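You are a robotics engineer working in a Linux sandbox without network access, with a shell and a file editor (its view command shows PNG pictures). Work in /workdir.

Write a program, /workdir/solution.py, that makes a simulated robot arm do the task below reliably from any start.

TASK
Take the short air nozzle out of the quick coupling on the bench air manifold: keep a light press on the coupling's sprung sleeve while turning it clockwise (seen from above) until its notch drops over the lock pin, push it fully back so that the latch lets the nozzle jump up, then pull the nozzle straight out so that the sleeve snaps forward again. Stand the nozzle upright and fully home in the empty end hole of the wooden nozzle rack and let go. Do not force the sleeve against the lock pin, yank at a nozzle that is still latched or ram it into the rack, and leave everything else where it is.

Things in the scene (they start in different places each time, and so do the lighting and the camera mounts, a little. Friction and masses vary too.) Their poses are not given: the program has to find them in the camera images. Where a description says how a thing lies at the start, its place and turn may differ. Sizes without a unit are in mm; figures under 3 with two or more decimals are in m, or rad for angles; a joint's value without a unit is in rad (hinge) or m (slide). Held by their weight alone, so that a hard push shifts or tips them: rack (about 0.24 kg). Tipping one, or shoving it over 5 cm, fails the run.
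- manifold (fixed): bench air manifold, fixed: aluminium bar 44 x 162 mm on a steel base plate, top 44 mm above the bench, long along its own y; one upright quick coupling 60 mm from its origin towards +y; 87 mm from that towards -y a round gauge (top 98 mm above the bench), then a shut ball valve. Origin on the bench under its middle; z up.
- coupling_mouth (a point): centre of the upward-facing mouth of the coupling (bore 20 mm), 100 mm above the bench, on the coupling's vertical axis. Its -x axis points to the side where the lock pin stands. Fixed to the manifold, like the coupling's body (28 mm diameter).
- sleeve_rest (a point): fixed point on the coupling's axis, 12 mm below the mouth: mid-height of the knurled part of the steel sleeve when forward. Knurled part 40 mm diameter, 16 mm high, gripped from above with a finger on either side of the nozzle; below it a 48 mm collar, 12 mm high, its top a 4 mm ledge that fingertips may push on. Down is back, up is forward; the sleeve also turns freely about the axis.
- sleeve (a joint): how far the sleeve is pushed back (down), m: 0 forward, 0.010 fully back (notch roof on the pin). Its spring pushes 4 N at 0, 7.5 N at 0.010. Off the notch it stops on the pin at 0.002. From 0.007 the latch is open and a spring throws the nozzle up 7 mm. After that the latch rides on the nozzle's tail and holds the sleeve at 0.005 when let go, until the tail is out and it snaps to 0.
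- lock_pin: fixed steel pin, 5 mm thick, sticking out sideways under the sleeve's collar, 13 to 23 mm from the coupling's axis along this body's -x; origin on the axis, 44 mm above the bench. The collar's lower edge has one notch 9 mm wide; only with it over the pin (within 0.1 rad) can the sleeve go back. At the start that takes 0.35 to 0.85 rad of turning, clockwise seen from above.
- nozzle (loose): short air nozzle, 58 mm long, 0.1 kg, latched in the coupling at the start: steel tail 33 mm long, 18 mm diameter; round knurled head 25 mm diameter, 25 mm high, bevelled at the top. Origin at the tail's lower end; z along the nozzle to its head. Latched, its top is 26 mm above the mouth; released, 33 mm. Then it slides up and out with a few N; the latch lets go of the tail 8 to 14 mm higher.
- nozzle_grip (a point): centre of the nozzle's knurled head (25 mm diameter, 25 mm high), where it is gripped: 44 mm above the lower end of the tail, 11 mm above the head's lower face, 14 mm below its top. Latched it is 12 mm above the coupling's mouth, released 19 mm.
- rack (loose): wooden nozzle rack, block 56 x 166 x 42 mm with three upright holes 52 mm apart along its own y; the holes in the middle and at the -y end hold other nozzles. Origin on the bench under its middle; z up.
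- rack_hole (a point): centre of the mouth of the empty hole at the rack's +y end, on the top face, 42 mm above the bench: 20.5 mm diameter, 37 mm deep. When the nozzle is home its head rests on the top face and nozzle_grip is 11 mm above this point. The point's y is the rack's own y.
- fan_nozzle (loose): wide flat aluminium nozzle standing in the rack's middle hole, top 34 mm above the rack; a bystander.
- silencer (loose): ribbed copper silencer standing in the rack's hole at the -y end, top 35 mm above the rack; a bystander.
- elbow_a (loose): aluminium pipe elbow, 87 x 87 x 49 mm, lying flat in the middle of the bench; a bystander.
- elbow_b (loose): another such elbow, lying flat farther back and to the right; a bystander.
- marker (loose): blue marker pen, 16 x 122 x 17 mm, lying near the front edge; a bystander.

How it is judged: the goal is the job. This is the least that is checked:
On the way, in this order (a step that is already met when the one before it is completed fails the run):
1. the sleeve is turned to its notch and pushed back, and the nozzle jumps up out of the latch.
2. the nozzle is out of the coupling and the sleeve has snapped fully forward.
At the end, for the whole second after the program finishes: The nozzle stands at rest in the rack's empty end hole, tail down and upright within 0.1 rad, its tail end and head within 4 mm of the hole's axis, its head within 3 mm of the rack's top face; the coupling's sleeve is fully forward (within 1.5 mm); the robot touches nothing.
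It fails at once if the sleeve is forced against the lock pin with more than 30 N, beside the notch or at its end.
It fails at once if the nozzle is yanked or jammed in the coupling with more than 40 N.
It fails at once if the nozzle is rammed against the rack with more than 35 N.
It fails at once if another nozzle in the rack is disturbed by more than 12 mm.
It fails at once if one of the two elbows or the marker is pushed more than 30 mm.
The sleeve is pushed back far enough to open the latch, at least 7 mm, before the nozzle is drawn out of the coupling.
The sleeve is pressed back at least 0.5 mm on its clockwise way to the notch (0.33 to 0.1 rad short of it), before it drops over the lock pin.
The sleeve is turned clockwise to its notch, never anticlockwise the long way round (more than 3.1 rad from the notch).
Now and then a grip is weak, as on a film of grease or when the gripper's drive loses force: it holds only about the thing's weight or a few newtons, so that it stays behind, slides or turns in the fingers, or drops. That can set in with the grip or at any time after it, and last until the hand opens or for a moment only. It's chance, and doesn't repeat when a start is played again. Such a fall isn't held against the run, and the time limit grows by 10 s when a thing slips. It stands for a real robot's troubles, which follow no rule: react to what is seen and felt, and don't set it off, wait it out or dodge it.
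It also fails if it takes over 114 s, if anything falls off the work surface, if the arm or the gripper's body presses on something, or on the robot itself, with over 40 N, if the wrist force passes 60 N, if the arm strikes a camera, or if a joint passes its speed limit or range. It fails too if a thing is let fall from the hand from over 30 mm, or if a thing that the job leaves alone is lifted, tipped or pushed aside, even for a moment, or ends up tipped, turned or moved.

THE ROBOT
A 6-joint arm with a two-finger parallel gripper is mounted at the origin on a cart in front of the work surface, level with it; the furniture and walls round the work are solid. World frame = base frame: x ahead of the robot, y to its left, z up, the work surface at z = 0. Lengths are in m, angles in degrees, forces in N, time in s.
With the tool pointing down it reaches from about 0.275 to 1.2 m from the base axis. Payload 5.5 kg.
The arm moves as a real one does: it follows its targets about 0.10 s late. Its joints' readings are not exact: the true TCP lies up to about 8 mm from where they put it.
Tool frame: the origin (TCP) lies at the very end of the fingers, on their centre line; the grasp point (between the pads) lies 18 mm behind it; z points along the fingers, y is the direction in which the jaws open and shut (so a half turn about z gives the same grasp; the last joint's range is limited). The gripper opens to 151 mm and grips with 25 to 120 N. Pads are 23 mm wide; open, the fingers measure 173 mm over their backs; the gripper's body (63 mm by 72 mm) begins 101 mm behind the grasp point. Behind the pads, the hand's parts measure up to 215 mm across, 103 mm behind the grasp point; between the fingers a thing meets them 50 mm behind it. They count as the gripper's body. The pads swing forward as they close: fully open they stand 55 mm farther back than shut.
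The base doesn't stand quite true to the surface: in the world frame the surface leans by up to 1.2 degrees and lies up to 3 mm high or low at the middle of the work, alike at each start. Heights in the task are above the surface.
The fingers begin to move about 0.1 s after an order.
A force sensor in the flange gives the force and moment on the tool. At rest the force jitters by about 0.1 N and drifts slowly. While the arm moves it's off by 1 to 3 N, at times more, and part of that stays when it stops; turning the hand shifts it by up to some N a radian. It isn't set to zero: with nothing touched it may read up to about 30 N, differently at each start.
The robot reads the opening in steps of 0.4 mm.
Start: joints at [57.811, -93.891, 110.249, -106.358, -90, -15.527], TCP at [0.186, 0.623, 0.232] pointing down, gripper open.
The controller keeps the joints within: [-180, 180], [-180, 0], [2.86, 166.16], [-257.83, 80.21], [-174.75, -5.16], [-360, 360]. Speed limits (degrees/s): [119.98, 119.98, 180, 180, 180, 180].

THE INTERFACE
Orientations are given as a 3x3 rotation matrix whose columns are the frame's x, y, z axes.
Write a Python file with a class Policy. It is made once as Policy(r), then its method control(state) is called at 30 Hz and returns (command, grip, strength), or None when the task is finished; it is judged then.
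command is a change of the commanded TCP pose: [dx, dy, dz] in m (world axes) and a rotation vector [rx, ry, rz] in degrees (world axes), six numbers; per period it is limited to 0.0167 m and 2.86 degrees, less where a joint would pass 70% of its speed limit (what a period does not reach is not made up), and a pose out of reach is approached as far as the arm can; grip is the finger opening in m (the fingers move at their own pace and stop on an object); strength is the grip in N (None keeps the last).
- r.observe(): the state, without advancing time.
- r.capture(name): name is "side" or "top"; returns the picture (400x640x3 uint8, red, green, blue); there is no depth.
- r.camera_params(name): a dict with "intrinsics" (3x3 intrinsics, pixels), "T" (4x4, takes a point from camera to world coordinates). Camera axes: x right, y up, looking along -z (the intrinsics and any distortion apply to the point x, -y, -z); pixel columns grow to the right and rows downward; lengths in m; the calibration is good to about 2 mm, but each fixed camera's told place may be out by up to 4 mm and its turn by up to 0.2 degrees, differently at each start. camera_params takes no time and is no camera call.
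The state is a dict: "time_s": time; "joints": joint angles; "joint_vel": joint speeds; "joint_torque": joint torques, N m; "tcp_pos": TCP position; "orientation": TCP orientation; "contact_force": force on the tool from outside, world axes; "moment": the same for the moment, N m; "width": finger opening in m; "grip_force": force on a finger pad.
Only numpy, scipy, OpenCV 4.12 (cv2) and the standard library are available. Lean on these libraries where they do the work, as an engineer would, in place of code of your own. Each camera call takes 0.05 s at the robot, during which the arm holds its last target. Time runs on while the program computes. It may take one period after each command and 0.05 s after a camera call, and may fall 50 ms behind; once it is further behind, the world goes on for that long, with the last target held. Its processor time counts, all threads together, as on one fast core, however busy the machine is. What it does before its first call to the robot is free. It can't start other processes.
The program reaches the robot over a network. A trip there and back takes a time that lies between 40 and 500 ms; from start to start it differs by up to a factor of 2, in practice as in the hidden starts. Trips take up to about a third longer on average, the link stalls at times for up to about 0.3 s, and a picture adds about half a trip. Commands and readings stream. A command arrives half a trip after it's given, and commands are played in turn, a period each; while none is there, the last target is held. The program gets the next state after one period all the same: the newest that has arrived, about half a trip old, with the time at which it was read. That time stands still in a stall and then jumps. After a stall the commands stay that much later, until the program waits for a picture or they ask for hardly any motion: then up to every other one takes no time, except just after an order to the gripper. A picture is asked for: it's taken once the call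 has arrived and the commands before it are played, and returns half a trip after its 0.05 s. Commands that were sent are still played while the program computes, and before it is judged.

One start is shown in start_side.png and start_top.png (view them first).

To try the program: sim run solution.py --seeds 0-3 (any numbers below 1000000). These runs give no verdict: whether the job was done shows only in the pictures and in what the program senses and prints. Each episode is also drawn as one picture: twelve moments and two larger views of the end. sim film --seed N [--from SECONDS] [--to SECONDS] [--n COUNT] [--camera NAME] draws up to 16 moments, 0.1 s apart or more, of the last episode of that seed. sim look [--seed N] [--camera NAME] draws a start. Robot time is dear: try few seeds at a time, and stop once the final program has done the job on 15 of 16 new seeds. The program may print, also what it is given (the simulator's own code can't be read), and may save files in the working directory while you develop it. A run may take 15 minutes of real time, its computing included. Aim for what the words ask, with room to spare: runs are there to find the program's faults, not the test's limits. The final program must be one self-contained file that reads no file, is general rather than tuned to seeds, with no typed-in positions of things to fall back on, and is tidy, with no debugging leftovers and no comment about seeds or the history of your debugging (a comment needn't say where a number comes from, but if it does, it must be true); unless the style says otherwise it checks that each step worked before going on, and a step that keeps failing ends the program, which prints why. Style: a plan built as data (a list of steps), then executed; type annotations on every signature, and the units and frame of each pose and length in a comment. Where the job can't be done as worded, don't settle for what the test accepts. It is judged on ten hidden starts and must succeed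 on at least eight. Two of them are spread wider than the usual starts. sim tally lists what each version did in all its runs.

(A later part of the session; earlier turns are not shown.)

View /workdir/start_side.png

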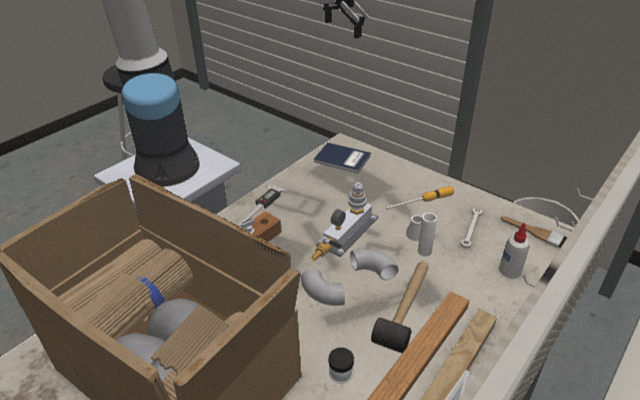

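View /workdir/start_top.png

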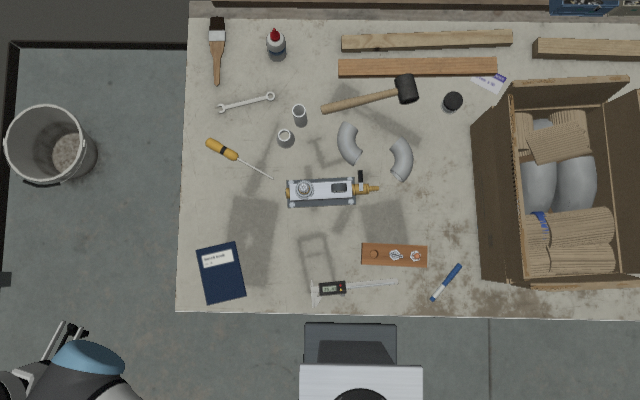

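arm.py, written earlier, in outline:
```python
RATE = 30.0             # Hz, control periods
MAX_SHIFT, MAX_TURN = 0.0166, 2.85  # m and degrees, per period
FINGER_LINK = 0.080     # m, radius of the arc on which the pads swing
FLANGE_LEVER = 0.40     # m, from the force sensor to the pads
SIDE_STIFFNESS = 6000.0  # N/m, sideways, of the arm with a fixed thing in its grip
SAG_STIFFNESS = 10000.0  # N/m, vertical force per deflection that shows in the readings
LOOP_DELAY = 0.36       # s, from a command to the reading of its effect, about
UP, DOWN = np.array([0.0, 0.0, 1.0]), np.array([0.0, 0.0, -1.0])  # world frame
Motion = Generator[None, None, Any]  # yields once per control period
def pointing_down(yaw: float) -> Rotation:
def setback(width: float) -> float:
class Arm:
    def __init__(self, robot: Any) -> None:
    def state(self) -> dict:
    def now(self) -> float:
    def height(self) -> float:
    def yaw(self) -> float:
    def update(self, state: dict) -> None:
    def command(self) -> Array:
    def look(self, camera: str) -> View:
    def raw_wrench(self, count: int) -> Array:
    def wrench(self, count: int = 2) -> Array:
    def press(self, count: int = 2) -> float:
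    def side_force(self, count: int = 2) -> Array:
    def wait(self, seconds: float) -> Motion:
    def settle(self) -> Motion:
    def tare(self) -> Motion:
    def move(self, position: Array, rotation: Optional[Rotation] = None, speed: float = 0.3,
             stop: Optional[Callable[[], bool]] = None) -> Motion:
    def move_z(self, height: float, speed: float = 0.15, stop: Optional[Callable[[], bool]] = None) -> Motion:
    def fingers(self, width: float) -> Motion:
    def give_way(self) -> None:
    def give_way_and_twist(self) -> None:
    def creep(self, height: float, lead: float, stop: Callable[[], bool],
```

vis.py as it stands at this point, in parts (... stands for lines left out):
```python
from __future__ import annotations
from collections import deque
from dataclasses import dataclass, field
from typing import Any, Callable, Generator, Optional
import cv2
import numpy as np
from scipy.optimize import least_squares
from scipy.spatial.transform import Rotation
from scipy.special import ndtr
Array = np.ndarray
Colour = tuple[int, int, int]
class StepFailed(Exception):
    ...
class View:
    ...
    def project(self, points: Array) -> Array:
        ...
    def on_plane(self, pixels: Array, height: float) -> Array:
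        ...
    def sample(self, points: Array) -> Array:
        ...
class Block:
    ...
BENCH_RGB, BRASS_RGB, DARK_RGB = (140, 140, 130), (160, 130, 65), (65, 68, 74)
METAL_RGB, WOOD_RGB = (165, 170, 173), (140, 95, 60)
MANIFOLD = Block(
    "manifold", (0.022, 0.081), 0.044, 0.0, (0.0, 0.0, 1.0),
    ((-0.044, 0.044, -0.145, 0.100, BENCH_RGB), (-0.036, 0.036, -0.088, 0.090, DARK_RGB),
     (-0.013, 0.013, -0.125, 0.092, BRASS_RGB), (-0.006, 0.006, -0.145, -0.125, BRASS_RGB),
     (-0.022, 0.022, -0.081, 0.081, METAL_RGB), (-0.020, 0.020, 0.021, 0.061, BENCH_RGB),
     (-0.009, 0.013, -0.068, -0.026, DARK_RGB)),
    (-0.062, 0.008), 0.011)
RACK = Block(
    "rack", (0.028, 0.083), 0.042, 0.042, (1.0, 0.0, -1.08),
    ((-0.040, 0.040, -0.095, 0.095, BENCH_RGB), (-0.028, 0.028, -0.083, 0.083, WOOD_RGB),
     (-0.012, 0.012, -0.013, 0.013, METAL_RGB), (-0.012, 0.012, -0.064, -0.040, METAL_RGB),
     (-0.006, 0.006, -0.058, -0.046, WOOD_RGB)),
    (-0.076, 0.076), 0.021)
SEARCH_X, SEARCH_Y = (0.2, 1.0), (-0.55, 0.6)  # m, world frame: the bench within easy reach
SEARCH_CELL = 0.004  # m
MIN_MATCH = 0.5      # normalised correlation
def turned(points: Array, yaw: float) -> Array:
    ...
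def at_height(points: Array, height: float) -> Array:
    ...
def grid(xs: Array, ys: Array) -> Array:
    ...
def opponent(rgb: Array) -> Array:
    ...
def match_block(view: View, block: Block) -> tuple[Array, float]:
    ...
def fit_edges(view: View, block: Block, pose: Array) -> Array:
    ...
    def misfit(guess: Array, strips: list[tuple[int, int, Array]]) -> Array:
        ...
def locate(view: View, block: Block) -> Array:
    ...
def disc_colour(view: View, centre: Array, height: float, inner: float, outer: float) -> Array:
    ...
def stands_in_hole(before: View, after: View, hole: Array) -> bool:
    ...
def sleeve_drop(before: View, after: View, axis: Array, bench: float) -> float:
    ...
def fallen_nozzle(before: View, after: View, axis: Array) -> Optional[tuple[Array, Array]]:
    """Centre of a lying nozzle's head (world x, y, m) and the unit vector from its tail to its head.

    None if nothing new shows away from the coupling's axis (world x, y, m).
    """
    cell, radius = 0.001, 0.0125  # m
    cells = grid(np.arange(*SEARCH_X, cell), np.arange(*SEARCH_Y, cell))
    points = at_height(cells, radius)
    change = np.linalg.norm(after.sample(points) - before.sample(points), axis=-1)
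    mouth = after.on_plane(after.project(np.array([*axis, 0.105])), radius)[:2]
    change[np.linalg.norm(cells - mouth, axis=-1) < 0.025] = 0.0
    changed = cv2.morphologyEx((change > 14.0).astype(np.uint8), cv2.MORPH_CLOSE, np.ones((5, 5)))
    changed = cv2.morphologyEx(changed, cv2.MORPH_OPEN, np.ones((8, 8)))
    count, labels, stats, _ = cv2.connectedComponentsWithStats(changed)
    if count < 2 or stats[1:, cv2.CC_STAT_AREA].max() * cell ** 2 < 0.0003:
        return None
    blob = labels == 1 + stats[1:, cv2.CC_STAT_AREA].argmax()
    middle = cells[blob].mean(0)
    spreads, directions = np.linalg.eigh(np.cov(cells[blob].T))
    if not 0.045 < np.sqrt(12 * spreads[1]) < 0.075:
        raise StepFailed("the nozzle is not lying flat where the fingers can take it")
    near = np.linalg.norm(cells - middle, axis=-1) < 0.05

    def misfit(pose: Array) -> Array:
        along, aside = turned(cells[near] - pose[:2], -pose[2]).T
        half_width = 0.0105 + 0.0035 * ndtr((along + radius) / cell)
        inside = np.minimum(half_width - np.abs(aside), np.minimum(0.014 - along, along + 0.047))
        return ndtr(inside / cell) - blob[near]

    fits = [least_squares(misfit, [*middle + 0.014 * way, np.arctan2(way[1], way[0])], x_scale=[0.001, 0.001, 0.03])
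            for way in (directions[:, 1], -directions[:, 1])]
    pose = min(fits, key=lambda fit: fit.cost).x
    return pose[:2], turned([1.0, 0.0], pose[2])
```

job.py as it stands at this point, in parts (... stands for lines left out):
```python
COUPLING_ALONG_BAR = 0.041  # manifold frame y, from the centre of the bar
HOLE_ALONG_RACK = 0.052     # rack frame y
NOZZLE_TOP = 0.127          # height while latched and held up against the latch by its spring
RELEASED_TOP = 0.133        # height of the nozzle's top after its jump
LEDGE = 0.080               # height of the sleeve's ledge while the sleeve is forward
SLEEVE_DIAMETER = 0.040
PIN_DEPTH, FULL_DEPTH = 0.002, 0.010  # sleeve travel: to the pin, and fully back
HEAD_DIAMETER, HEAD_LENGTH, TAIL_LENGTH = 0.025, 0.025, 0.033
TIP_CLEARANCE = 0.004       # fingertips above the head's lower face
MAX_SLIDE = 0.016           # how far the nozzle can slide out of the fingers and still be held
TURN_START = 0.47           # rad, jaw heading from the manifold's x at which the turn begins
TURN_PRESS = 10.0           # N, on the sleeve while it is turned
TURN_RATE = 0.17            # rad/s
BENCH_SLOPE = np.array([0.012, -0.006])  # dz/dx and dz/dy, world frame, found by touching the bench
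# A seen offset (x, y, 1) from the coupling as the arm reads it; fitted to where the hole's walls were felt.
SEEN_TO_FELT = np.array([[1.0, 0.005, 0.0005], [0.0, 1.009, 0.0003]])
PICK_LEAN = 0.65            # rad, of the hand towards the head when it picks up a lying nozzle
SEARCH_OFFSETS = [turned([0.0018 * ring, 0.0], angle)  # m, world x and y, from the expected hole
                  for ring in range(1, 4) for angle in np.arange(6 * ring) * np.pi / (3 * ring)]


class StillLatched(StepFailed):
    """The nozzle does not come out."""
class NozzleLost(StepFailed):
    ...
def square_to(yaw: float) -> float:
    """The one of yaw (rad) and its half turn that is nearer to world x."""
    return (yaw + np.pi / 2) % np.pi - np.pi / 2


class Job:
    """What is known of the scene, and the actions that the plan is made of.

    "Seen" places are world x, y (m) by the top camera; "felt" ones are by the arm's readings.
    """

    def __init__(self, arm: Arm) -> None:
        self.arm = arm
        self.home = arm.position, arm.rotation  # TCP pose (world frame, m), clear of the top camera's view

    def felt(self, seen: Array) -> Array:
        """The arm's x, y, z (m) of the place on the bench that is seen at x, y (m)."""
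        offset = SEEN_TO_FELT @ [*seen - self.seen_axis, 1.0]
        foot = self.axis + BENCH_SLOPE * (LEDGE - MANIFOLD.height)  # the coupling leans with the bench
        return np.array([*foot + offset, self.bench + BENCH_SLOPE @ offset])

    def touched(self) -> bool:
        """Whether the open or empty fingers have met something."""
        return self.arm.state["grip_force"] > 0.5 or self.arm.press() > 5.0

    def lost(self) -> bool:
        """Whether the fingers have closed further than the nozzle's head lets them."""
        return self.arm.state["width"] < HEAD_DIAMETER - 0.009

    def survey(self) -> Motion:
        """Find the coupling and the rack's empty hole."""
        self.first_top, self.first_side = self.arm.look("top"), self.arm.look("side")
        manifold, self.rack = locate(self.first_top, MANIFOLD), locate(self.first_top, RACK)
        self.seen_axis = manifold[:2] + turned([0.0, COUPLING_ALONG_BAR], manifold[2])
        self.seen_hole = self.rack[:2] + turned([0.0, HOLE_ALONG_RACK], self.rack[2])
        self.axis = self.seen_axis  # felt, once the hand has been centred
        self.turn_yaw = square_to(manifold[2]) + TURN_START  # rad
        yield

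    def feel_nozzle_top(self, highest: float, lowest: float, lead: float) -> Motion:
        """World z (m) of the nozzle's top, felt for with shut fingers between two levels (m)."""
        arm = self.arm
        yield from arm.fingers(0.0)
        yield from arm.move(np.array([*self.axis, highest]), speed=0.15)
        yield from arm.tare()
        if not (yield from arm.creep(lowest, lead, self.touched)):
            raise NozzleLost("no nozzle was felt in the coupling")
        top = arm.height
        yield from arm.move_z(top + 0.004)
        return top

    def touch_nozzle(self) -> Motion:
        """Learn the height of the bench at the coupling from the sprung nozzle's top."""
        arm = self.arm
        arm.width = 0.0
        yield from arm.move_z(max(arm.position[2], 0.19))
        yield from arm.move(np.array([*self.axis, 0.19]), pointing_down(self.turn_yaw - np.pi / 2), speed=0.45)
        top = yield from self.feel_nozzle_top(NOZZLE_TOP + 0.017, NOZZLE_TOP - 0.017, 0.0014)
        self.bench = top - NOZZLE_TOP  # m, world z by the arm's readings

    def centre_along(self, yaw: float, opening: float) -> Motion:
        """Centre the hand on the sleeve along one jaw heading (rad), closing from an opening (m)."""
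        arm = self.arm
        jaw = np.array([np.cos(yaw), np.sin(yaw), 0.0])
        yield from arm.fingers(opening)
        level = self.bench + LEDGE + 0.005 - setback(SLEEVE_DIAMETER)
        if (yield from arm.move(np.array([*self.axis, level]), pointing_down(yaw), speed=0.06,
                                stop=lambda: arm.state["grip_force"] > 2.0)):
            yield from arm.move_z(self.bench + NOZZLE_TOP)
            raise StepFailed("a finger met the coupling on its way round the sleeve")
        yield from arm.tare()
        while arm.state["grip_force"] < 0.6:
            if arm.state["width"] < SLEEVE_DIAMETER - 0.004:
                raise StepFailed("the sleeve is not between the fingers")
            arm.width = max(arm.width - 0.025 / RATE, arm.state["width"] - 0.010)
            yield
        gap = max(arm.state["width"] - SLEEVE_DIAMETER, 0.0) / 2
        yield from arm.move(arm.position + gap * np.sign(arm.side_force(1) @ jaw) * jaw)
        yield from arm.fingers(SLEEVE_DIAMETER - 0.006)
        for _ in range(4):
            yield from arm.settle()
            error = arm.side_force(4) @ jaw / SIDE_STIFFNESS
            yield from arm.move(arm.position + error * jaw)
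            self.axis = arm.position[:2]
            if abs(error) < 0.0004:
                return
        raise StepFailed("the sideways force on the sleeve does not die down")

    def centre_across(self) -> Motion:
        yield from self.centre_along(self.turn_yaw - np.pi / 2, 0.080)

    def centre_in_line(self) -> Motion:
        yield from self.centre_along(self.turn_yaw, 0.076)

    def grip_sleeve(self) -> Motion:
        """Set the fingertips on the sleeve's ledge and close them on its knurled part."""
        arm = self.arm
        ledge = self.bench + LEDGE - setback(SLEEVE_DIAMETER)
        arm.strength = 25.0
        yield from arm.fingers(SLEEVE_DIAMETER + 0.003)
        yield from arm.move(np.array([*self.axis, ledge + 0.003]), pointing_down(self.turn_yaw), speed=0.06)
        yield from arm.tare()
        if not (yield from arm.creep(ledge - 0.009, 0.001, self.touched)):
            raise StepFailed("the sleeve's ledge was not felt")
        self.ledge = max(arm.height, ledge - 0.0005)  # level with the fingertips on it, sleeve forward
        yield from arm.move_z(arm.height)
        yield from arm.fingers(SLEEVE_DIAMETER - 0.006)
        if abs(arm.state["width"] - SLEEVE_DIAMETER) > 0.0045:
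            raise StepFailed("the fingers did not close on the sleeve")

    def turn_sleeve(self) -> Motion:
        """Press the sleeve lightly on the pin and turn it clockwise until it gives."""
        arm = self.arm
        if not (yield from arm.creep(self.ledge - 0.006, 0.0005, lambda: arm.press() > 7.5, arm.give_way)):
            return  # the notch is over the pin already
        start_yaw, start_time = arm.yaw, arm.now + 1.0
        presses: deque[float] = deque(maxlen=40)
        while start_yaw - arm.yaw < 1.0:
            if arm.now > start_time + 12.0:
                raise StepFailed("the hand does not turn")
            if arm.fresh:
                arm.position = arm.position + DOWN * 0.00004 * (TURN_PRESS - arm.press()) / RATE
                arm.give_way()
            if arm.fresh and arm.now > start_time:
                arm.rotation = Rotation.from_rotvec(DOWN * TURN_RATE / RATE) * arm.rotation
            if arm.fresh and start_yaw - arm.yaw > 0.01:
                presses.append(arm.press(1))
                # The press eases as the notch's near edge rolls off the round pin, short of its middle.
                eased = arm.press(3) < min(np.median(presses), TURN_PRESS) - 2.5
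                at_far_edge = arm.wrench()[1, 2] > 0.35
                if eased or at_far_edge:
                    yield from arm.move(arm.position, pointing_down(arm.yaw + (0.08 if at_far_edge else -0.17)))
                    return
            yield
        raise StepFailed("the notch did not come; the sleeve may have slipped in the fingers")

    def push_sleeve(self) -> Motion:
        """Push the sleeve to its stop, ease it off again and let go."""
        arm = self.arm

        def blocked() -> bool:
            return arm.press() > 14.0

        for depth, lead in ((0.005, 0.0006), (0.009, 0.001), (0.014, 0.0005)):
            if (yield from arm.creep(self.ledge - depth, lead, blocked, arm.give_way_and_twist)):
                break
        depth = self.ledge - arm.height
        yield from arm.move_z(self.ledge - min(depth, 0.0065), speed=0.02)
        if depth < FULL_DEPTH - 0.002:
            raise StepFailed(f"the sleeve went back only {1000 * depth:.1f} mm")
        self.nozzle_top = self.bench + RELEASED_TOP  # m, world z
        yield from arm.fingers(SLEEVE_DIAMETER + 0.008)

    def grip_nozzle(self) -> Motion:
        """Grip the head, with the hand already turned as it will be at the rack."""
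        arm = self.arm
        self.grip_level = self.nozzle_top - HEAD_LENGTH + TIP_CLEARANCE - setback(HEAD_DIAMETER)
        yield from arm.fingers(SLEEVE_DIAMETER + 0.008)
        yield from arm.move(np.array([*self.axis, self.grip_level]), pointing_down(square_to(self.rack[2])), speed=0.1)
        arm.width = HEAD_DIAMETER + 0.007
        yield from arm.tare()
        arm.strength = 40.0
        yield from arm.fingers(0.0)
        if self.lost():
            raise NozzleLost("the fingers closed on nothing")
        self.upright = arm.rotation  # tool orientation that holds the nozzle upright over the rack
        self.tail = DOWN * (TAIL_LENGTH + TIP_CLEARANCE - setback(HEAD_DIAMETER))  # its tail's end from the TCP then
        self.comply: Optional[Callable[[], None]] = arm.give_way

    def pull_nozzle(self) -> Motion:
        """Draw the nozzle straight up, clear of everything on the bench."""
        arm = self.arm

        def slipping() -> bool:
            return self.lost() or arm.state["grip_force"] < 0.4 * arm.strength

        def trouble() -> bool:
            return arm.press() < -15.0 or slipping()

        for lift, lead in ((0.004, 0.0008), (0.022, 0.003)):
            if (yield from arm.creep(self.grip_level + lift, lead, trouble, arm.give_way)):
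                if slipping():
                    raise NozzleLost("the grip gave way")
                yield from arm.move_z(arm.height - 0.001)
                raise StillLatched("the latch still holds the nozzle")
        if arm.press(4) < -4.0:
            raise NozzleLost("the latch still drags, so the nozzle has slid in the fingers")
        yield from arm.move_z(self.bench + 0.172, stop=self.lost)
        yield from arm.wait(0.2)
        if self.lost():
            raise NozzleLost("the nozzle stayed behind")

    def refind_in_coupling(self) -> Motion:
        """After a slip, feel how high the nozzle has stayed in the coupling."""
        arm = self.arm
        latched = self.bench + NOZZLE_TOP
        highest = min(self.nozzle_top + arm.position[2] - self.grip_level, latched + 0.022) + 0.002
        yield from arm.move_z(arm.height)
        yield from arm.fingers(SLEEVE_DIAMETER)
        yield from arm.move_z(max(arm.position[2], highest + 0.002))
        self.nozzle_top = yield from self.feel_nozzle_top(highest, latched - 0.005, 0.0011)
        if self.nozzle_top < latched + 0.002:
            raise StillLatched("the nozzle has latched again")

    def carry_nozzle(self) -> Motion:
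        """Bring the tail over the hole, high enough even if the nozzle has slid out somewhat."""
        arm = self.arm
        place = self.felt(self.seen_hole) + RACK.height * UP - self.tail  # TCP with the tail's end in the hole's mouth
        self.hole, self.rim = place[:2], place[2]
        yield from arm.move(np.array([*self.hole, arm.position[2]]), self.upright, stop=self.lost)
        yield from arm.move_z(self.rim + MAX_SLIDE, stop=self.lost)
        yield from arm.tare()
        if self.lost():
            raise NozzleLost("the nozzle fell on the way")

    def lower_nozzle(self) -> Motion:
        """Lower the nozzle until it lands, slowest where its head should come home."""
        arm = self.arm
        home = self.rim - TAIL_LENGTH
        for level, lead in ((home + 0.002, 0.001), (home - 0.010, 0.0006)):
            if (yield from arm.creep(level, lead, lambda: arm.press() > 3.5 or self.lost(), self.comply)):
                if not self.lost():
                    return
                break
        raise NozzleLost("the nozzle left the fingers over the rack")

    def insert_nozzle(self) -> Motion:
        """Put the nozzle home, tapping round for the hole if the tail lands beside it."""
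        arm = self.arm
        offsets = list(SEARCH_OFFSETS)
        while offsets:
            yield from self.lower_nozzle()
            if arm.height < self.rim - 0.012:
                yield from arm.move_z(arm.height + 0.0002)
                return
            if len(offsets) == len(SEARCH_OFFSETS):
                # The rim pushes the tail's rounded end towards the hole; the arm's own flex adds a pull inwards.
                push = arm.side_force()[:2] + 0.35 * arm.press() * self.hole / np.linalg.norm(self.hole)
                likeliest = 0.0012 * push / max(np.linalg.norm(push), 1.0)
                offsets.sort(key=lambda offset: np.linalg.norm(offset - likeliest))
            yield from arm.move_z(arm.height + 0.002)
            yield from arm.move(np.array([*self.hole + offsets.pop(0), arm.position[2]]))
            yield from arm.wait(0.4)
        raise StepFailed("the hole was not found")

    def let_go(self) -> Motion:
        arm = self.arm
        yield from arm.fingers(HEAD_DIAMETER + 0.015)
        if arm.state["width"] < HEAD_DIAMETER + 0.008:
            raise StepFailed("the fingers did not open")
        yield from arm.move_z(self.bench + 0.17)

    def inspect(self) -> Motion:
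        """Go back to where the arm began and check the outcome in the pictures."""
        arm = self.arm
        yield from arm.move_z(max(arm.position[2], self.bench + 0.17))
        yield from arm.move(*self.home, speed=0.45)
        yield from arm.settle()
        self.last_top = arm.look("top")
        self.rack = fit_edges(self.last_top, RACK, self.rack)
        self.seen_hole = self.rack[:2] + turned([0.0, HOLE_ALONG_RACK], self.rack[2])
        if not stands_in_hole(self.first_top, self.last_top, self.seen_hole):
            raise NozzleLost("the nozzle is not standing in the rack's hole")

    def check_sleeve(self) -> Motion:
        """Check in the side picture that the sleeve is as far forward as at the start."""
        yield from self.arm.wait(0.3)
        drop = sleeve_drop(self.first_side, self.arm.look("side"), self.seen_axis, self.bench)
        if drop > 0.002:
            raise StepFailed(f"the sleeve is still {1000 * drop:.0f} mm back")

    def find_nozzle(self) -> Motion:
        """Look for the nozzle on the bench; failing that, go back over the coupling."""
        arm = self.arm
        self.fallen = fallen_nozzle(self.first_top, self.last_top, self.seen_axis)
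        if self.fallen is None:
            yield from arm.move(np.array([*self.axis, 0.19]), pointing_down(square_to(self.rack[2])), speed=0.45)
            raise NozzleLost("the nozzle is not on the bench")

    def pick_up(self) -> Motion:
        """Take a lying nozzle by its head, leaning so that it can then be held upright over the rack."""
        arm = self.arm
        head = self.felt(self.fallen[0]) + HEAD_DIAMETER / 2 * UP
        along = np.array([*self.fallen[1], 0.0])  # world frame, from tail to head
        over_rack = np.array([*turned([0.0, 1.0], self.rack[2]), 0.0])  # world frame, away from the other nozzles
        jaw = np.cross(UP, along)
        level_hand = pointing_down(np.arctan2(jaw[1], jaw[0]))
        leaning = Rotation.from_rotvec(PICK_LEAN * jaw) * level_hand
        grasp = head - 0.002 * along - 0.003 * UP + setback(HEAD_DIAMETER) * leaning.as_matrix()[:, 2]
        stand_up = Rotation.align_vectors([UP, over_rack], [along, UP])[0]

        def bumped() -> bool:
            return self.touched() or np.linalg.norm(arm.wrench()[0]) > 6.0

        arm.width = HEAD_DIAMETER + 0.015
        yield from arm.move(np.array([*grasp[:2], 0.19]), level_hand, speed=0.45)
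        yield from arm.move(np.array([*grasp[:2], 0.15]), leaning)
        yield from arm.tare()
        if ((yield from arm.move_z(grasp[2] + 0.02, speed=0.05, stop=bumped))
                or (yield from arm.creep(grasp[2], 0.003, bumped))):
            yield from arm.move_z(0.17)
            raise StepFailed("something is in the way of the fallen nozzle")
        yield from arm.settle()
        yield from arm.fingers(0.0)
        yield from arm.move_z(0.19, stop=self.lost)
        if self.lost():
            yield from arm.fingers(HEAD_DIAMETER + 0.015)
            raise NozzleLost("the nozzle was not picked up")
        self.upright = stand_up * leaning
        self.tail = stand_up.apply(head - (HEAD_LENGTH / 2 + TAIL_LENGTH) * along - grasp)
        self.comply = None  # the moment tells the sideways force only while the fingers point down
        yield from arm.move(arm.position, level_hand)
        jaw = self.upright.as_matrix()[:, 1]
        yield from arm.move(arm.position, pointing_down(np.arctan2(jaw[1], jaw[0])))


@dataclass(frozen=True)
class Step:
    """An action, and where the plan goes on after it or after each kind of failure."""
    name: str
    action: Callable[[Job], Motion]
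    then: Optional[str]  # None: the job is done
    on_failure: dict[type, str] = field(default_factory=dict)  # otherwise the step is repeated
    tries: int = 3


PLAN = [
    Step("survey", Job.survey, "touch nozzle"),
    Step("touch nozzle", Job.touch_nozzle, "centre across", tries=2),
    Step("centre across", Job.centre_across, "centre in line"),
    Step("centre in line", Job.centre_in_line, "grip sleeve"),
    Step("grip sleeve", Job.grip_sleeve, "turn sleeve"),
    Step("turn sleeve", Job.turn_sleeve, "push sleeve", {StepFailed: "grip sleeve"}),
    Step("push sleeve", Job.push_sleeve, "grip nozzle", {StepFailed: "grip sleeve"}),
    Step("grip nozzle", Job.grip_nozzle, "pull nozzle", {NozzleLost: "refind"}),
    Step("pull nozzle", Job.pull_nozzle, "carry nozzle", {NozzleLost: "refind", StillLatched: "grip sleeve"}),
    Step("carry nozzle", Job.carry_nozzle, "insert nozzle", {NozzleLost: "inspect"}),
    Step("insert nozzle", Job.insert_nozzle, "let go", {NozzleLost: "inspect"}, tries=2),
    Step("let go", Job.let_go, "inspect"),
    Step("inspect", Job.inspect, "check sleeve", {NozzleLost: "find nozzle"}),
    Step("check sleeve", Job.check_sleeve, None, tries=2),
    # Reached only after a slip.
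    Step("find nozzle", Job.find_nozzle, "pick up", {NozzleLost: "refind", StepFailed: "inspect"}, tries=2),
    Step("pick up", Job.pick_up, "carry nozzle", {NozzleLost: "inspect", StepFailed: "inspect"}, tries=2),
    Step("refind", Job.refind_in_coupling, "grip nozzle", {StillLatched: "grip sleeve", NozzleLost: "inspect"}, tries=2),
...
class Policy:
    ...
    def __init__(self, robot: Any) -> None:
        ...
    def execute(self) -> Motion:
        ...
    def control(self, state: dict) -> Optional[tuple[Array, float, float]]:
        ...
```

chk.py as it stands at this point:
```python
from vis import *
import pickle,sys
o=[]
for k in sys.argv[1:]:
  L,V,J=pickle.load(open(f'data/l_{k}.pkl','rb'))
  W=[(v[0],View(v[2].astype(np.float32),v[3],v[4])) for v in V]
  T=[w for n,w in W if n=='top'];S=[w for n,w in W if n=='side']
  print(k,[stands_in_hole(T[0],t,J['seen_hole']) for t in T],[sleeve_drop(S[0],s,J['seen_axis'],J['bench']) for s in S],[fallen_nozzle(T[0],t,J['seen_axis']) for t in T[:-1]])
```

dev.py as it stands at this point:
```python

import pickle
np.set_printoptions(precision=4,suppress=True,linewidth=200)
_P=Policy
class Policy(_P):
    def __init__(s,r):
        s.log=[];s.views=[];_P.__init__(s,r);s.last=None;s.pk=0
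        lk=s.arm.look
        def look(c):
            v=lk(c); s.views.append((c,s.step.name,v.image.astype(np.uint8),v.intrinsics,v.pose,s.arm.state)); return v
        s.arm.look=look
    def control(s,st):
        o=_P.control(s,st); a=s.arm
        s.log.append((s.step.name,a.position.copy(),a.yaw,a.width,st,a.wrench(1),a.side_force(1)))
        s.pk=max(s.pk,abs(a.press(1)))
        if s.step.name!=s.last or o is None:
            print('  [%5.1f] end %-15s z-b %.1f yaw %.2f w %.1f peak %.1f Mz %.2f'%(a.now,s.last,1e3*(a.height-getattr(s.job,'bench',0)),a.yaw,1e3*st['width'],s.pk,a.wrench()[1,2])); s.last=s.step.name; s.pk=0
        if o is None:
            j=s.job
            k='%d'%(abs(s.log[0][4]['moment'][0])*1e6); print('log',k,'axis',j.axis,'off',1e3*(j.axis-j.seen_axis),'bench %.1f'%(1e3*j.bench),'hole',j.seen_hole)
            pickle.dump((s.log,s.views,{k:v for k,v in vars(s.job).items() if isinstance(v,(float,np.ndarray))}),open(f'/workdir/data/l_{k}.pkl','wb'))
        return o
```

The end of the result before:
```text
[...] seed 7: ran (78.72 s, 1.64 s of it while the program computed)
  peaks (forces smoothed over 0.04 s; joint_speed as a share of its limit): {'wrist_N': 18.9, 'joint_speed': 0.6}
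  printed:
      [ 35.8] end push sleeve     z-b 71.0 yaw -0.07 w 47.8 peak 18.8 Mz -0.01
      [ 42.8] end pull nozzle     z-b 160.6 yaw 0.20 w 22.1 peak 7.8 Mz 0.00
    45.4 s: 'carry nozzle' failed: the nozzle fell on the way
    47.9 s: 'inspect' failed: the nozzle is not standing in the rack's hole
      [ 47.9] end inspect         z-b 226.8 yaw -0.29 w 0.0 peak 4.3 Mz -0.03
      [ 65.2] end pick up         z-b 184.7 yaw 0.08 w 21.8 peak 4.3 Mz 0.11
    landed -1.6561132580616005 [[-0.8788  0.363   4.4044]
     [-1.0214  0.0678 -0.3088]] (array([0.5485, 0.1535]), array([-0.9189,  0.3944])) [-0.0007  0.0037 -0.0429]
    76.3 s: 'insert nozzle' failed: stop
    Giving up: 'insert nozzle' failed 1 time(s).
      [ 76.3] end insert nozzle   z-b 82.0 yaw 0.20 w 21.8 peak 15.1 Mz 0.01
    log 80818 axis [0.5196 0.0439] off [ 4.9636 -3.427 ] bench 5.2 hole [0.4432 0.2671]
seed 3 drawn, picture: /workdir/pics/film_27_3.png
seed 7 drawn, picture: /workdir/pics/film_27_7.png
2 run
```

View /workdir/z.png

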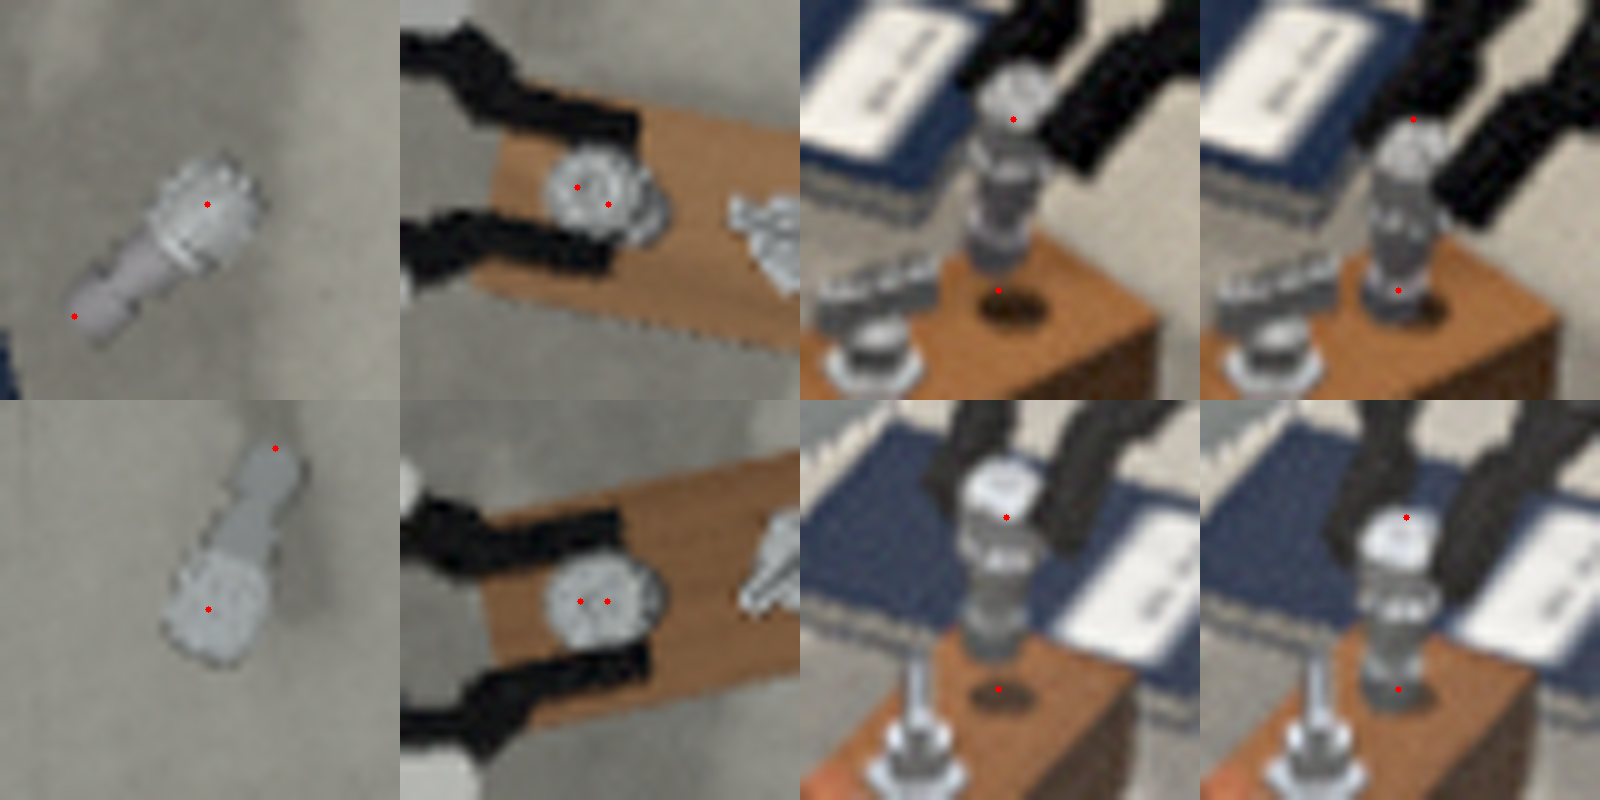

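```bash
cd /workdir; python3 - <<'E'
def rep(s,a,b):
    assert s.count(a)==1,a
    return s.replace(a,b)
v=open('vis.py').read()
v+='''

def head_offset(view: View, expected: Array) -> Array:
    """World x, y (m) of an upright nozzle's head from where it is expected (world, m); zero if it is hidden."""
    span = np.arange(-60, 61) * 0.0005
    offsets = grid(span, span)
    radii = np.linalg.norm(offsets, axis=-1)
    colours = view.sample(at_height(expected[:2] + offsets, expected[2]))
    metal = ((colours[..., 2] > 70) & (colours @ RACK.channel < 20)).astype(np.float32)
    disc, ring = radii < 0.0125, (0.0125 <= radii) & (radii < 0.016)
    score = cv2.filter2D(metal, -1, disc / disc.sum() - ring / ring.sum()) * (radii < 0.012)
    peak = np.unravel_index(score.argmax(), score.shape)
    return offsets[peak] if score[peak] > 0.5 else np.zeros(2)
'''
v=rep(v,"change > 14.0","change > 9.0")
open('vis.py','w').write(v)
s=open('job.py').read()
s=rep(s,'''        head = self.felt(self.fallen[0]) + HEAD_DIAMETER / 2 * UP
        along = np.array([*self.fallen[1], 0.0])  # world frame, from tail to head
        over_rack = np.array([*turned([0.0, 1.0], self.rack[2]), 0.0])  # world frame, away from the other nozzles
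        jaw = np.cross(UP, along)
''','''        head = self.felt(self.fallen[0]) + (HEAD_DIAMETER + HEAD_LENGTH * LYING_TILT) / 2 * UP
        jaw = np.cross(UP, [*self.fallen[1], 0.0])
        along = Rotation.from_rotvec(-LYING_TILT * jaw).apply([*self.fallen[1], 0.0])  # world, tail to head
        over_rack = np.array([*turned([0.0, 1.0], self.rack[2]), 0.0])  # world, away from the other nozzles
''')
s=rep(s,"head - 0.002 * along - 0.003 * UP","head - 0.002 * along - 0.004 * UP")
s=rep(s,"[along, UP])[0]","[along, np.cross(along, jaw)])[0]")
s=rep(s,"PICK_LEAN = 0.65 ","LYING_TILT = 0.1            # rad, of a lying nozzle, which rests on its head's edge and its tail\nPICK_LEAN = 0.70 ")
s=rep(s,'''    def lower_nozzle(''','''    def sight_nozzle(self) -> Motion:
        """Line up a picked-up nozzle with the hole; the leaning hand leaves it in the top camera's view."""
        arm = self.arm
        head = np.array([*self.seen_hole, RACK.height + MAX_SLIDE + TAIL_LENGTH + HEAD_LENGTH / 2])
        self.hole = self.hole - head_offset(arm.look("top"), head)
        yield from arm.move(np.array([*self.hole, arm.position[2]]))

    def lower_nozzle(''')
s=rep(s,'''    Step("pick up", Job.pick_up, "carry nozzle", {NozzleLost: "inspect", StepFailed: "inspect"}, tries=2),
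''','''    Step("pick up", Job.pick_up, "carry again", {NozzleLost: "inspect", StepFailed: "inspect"}, tries=2),
    Step("carry again", Job.carry_nozzle, "sight nozzle", {NozzleLost: "inspect"}, tries=2),
    Step("sight nozzle", Job.sight_nozzle, "insert nozzle"),
''')
s=rep(s,'StepFailed: "inspect"}, tries=2),\n    Step("pick','StepFailed: "inspect"}, tries=4),\n    Step("pick')
s=rep(s,'{NozzleLost: "find nozzle"}),','{NozzleLost: "find nozzle"}, tries=5),')
open('job.py','w').write(s)
E
python3 - <<'E'
from vis import *
import pickle
for k in (718,80818):
  L,V,J=pickle.load(open(f'data/l_{k}.pkl','rb'))
  T=[View(v[2].astype(np.float32),v[3],v[4]) for v in V if v[0]=='top']
  print(head_offset(T[-2],np.array([*J['seen_hole'],.042+.016+.0455])),head_offset(T[-1],np.array([*J['seen_hole'],.042+.0455])),head_offset(T[0],np.array([*J['seen_hole'],.1])),fallen_nozzle(T[0],T[-3],J['seen_axis']))
E
python3 chk.py 48753 40408 295549 34765
sed -i 's/if o is None:$/if o is None or (a.now>112 and not hasattr(s,"d")):\n            s.d=1/' dev.py; sed -i 's/or o is None or (a.now>112 and not hasattr(s,"d")):/or o is None:/' dev.py; cat dev.py
```

```text
[ 0.001 -0.002] [ 0.0005 -0.002 ] [0. 0.] (array([0.4173588 , 0.25805435]), array([ 0.63880029, -0.76937259]))
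[ 0.0005 -0.002 ] [ 0.    -0.002] [0. 0.] (array([0.5488586 , 0.15343723]), array([-0.9212819 ,  0.38889545]))
48753 [False, True] [0.0, 0.0] [None]
40408 [False, True] [0.0, 0.0] [None]
295549 [False, True] [0.0, 0.0] [None]
34765 [False, True] [0.0, 0.0] [None]

import pickle
np.set_printoptions(precision=4,suppress=True,linewidth=200)
_P=Policy
class Policy(_P):
    def __init__(s,r):
        s.log=[];s.views=[];_P.__init__(s,r);s.last=None;s.pk=0
        lk=s.arm.look
        def look(c):
            v=lk(c); s.views.append((c,s.step.name,v.image.astype(np.uint8),v.intrinsics,v.pose,s.arm.state)); return v
        s.arm.look=look
    def control(s,st):
        o=_P.control(s,st); a=s.arm
        s.log.append((s.step.name,a.position.copy(),a.yaw,a.width,st,a.wrench(1),a.side_force(1)))
        s.pk=max(s.pk,abs(a.press(1)))
        if s.step.name!=s.last or o is None:
            print('  [%5.1f] end %-15s z-b %.1f yaw %.2f w %.1f peak %.1f Mz %.2f'%(a.now,s.last,1e3*(a.height-getattr(s.job,'bench',0)),a.yaw,1e3*st['width'],s.pk,a.wrench()[1,2])); s.last=s.step.name; s.pk=0
        if o is None or (a.now>112 and not hasattr(s,"d")):
            s.d=1
            j=s.job
            k='%d'%(abs(s.log[0][4]['moment'][0])*1e6); print('log',k,'axis',j.axis,'off',1e3*(j.axis-j.seen_axis),'bench %.1f'%(1e3*j.bench),'hole',j.seen_hole)
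            pickle.dump((s.log,s.views,{k:v for k,v in vars(s.job).items() if isinstance(v,(float,np.ndarray))}),open(f'/workdir/data/l_{k}.pkl','wb'))
        return o
```

```bash
cd /workdir; (cat vis.py arm.py job.py dev.py drop.py; echo FRAC=0.4) > t.py; sim run t.py --seeds 2,7,11 | grep -v "end [tgN]"
```

```text
seed 2: stopped at 63.33 s: the arm or the gripper's body pressed on something with over 40 N (arm wrist2 on carton_c7) (63.33 s, 1.41 s of it while the program computed)
  peaks (forces smoothed over 0.04 s; joint_speed as a share of its limit): {'wrist_N': 19.08, 'joint_speed': 0.44}
  printed:
      [  1.8] end survey          z-b 232.0 yaw -0.29 w 150.7 peak 6.3 Mz -0.02
      [ 15.3] end centre across   z-b 82.6 yaw -1.34 w 38.2 peak 5.2 Mz -0.01
      [ 22.7] end centre in line  z-b 82.7 yaw 0.23 w 38.2 peak 3.5 Mz 0.01
      [ 39.0] end push sleeve     z-b 71.2 yaw -0.50 w 47.8 peak 18.8 Mz -0.02
      [ 46.1] end pull nozzle     z-b 160.6 yaw -0.27 w 22.1 peak 6.8 Mz -0.00
    48.4 s: 'carry nozzle' failed: the nozzle fell on the way
      [ 48.4] end carry nozzle    z-b 172.0 yaw -0.27 w 0.0 peak 2.0 Mz 0.00
    51.9 s: 'inspect' failed: the nozzle is not standing in the rack's hole
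      [ 51.9] end inspect         z-b 227.9 yaw -0.29 w 0.0 peak 2.2 Mz -0.01
seed 7: ran (101.94 s, 1.52 s of it while the program computed)
  peaks (forces smoothed over 0.04 s; joint_speed as a share of its limit): {'wrist_N': 20.1, 'joint_speed': 0.47}
  printed:
      [  1.8] end survey          z-b 232.0 yaw -0.29 w 150.7 peak 0.3 Mz 0.01
      [ 15.8] end centre across   z-b 82.7 yaw -1.26 w 38.2 peak 5.1 Mz -0.00
      [ 21.9] end centre in line  z-b 82.7 yaw 0.31 w 38.2 peak 4.1 Mz 0.02
      [ 36.0] end push sleeve     z-b 71.0 yaw -0.08 w 47.8 peak 19.4 Mz -0.01
    38.4 s: 'pull nozzle' failed: the grip gave way
      [ 38.4] end pull nozzle     z-b 111.1 yaw 0.20 w 24.3 peak 2.5 Mz 0.00
      [ 42.5] end refind          z-b 132.5 yaw 0.20 w 0.0 peak 4.5 Mz 0.01
      [ 49.9] end pull nozzle     z-b 160.5 yaw 0.20 w 21.8 peak 9.6 Mz -0.00
    52.0 s: 'carry nozzle' failed: the nozzle fell on the way
      [ 52.0] end carry nozzle    z-b 169.4 yaw 0.20 w -0.0 peak 2.2 Mz 0.00
    54.2 s: 'inspect' failed: the nozzle is not standing in the rack's hole
      [ 54.2] end inspect         z-b 226.8 yaw -0.29 w 0.0 peak 3.1 Mz -0.02
      [ 71.7] end pick up         z-b 184.7 yaw 0.09 w 21.8 peak 7.0 Mz 0.10
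      [ 74.2] end carry again     z-b 98.1 yaw 0.20 w 21.8 peak 2.4 Mz 0.00
      [ 74.8] end sight nozzle    z-b 98.2 yaw 0.20 w 21.8 peak 0.2 Mz -0.00
      [ 95.3] end insert nozzle   z-b 47.4 yaw 0.20 w 21.8 peak 7.2 Mz -0.57
      [ 97.2] end let go          z-b 147.4 yaw 0.20 w 40.0 peak 10.6 Mz -0.01
      [ 99.5] end inspect         z-b 226.8 yaw -0.29 w 40.0 peak 4.9 Mz -0.03
    100.0 s: done
      [100.0] end check sleeve    z-b 226.8 yaw -0.29 w 40.0 peak 4.0 Mz -0.03
    log 80818 axis [0.5198 0.0442] off [ 5.102  -3.1986] bench 5.2 hole [0.4431 0.267 ]
seed 11: stopped at 53.55 s: the arm or the gripper's body pressed on something with over 40 N (arm wrist2 on carton_c7) (53.55 s, 1.48 s of it while the program computed)
  peaks (forces smoothed over 0.04 s; joint_speed as a share of its limit): {'wrist_N': 18.41, 'joint_speed': 0.45}
  printed:
      [  1.7] end survey          z-b 232.0 yaw -0.29 w 150.7 peak 2.7 Mz 0.04
      [ 14.3] end centre across   z-b 82.6 yaw -1.38 w 37.8 peak 4.8 Mz 0.02
      [ 19.8] end centre in line  z-b 82.6 yaw 0.19 w 38.2 peak 3.6 Mz -0.00
      [ 33.3] end push sleeve     z-b 71.1 yaw -0.28 w 47.5 peak 18.2 Mz 0.03
      [ 40.0] end pull nozzle     z-b 159.6 yaw -0.22 w 22.1 peak 6.7 Mz 0.00
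    42.0 s: 'carry nozzle' failed: the nozzle fell on the way
      [ 42.0] end carry nozzle    z-b 172.0 yaw -0.22 w 0.0 peak 2.0 Mz 0.00
    45.4 s: 'inspect' failed: the nozzle is not standing in the rack's hole
      [ 45.4] end inspect         z-b 227.7 yaw -0.29 w 0.0 peak 3.0 Mz 0.00
seed 2 drawn, picture: /workdir/pics/film_30_2.png
seed 7 drawn, picture: /workdir/pics/film_30_7.png
seed 11 drawn, picture: /workdir/pics/film_30_11.png
3 run
```

View /workdir/pics/film_30_2.png

View /workdir/pics/film_30_11.png

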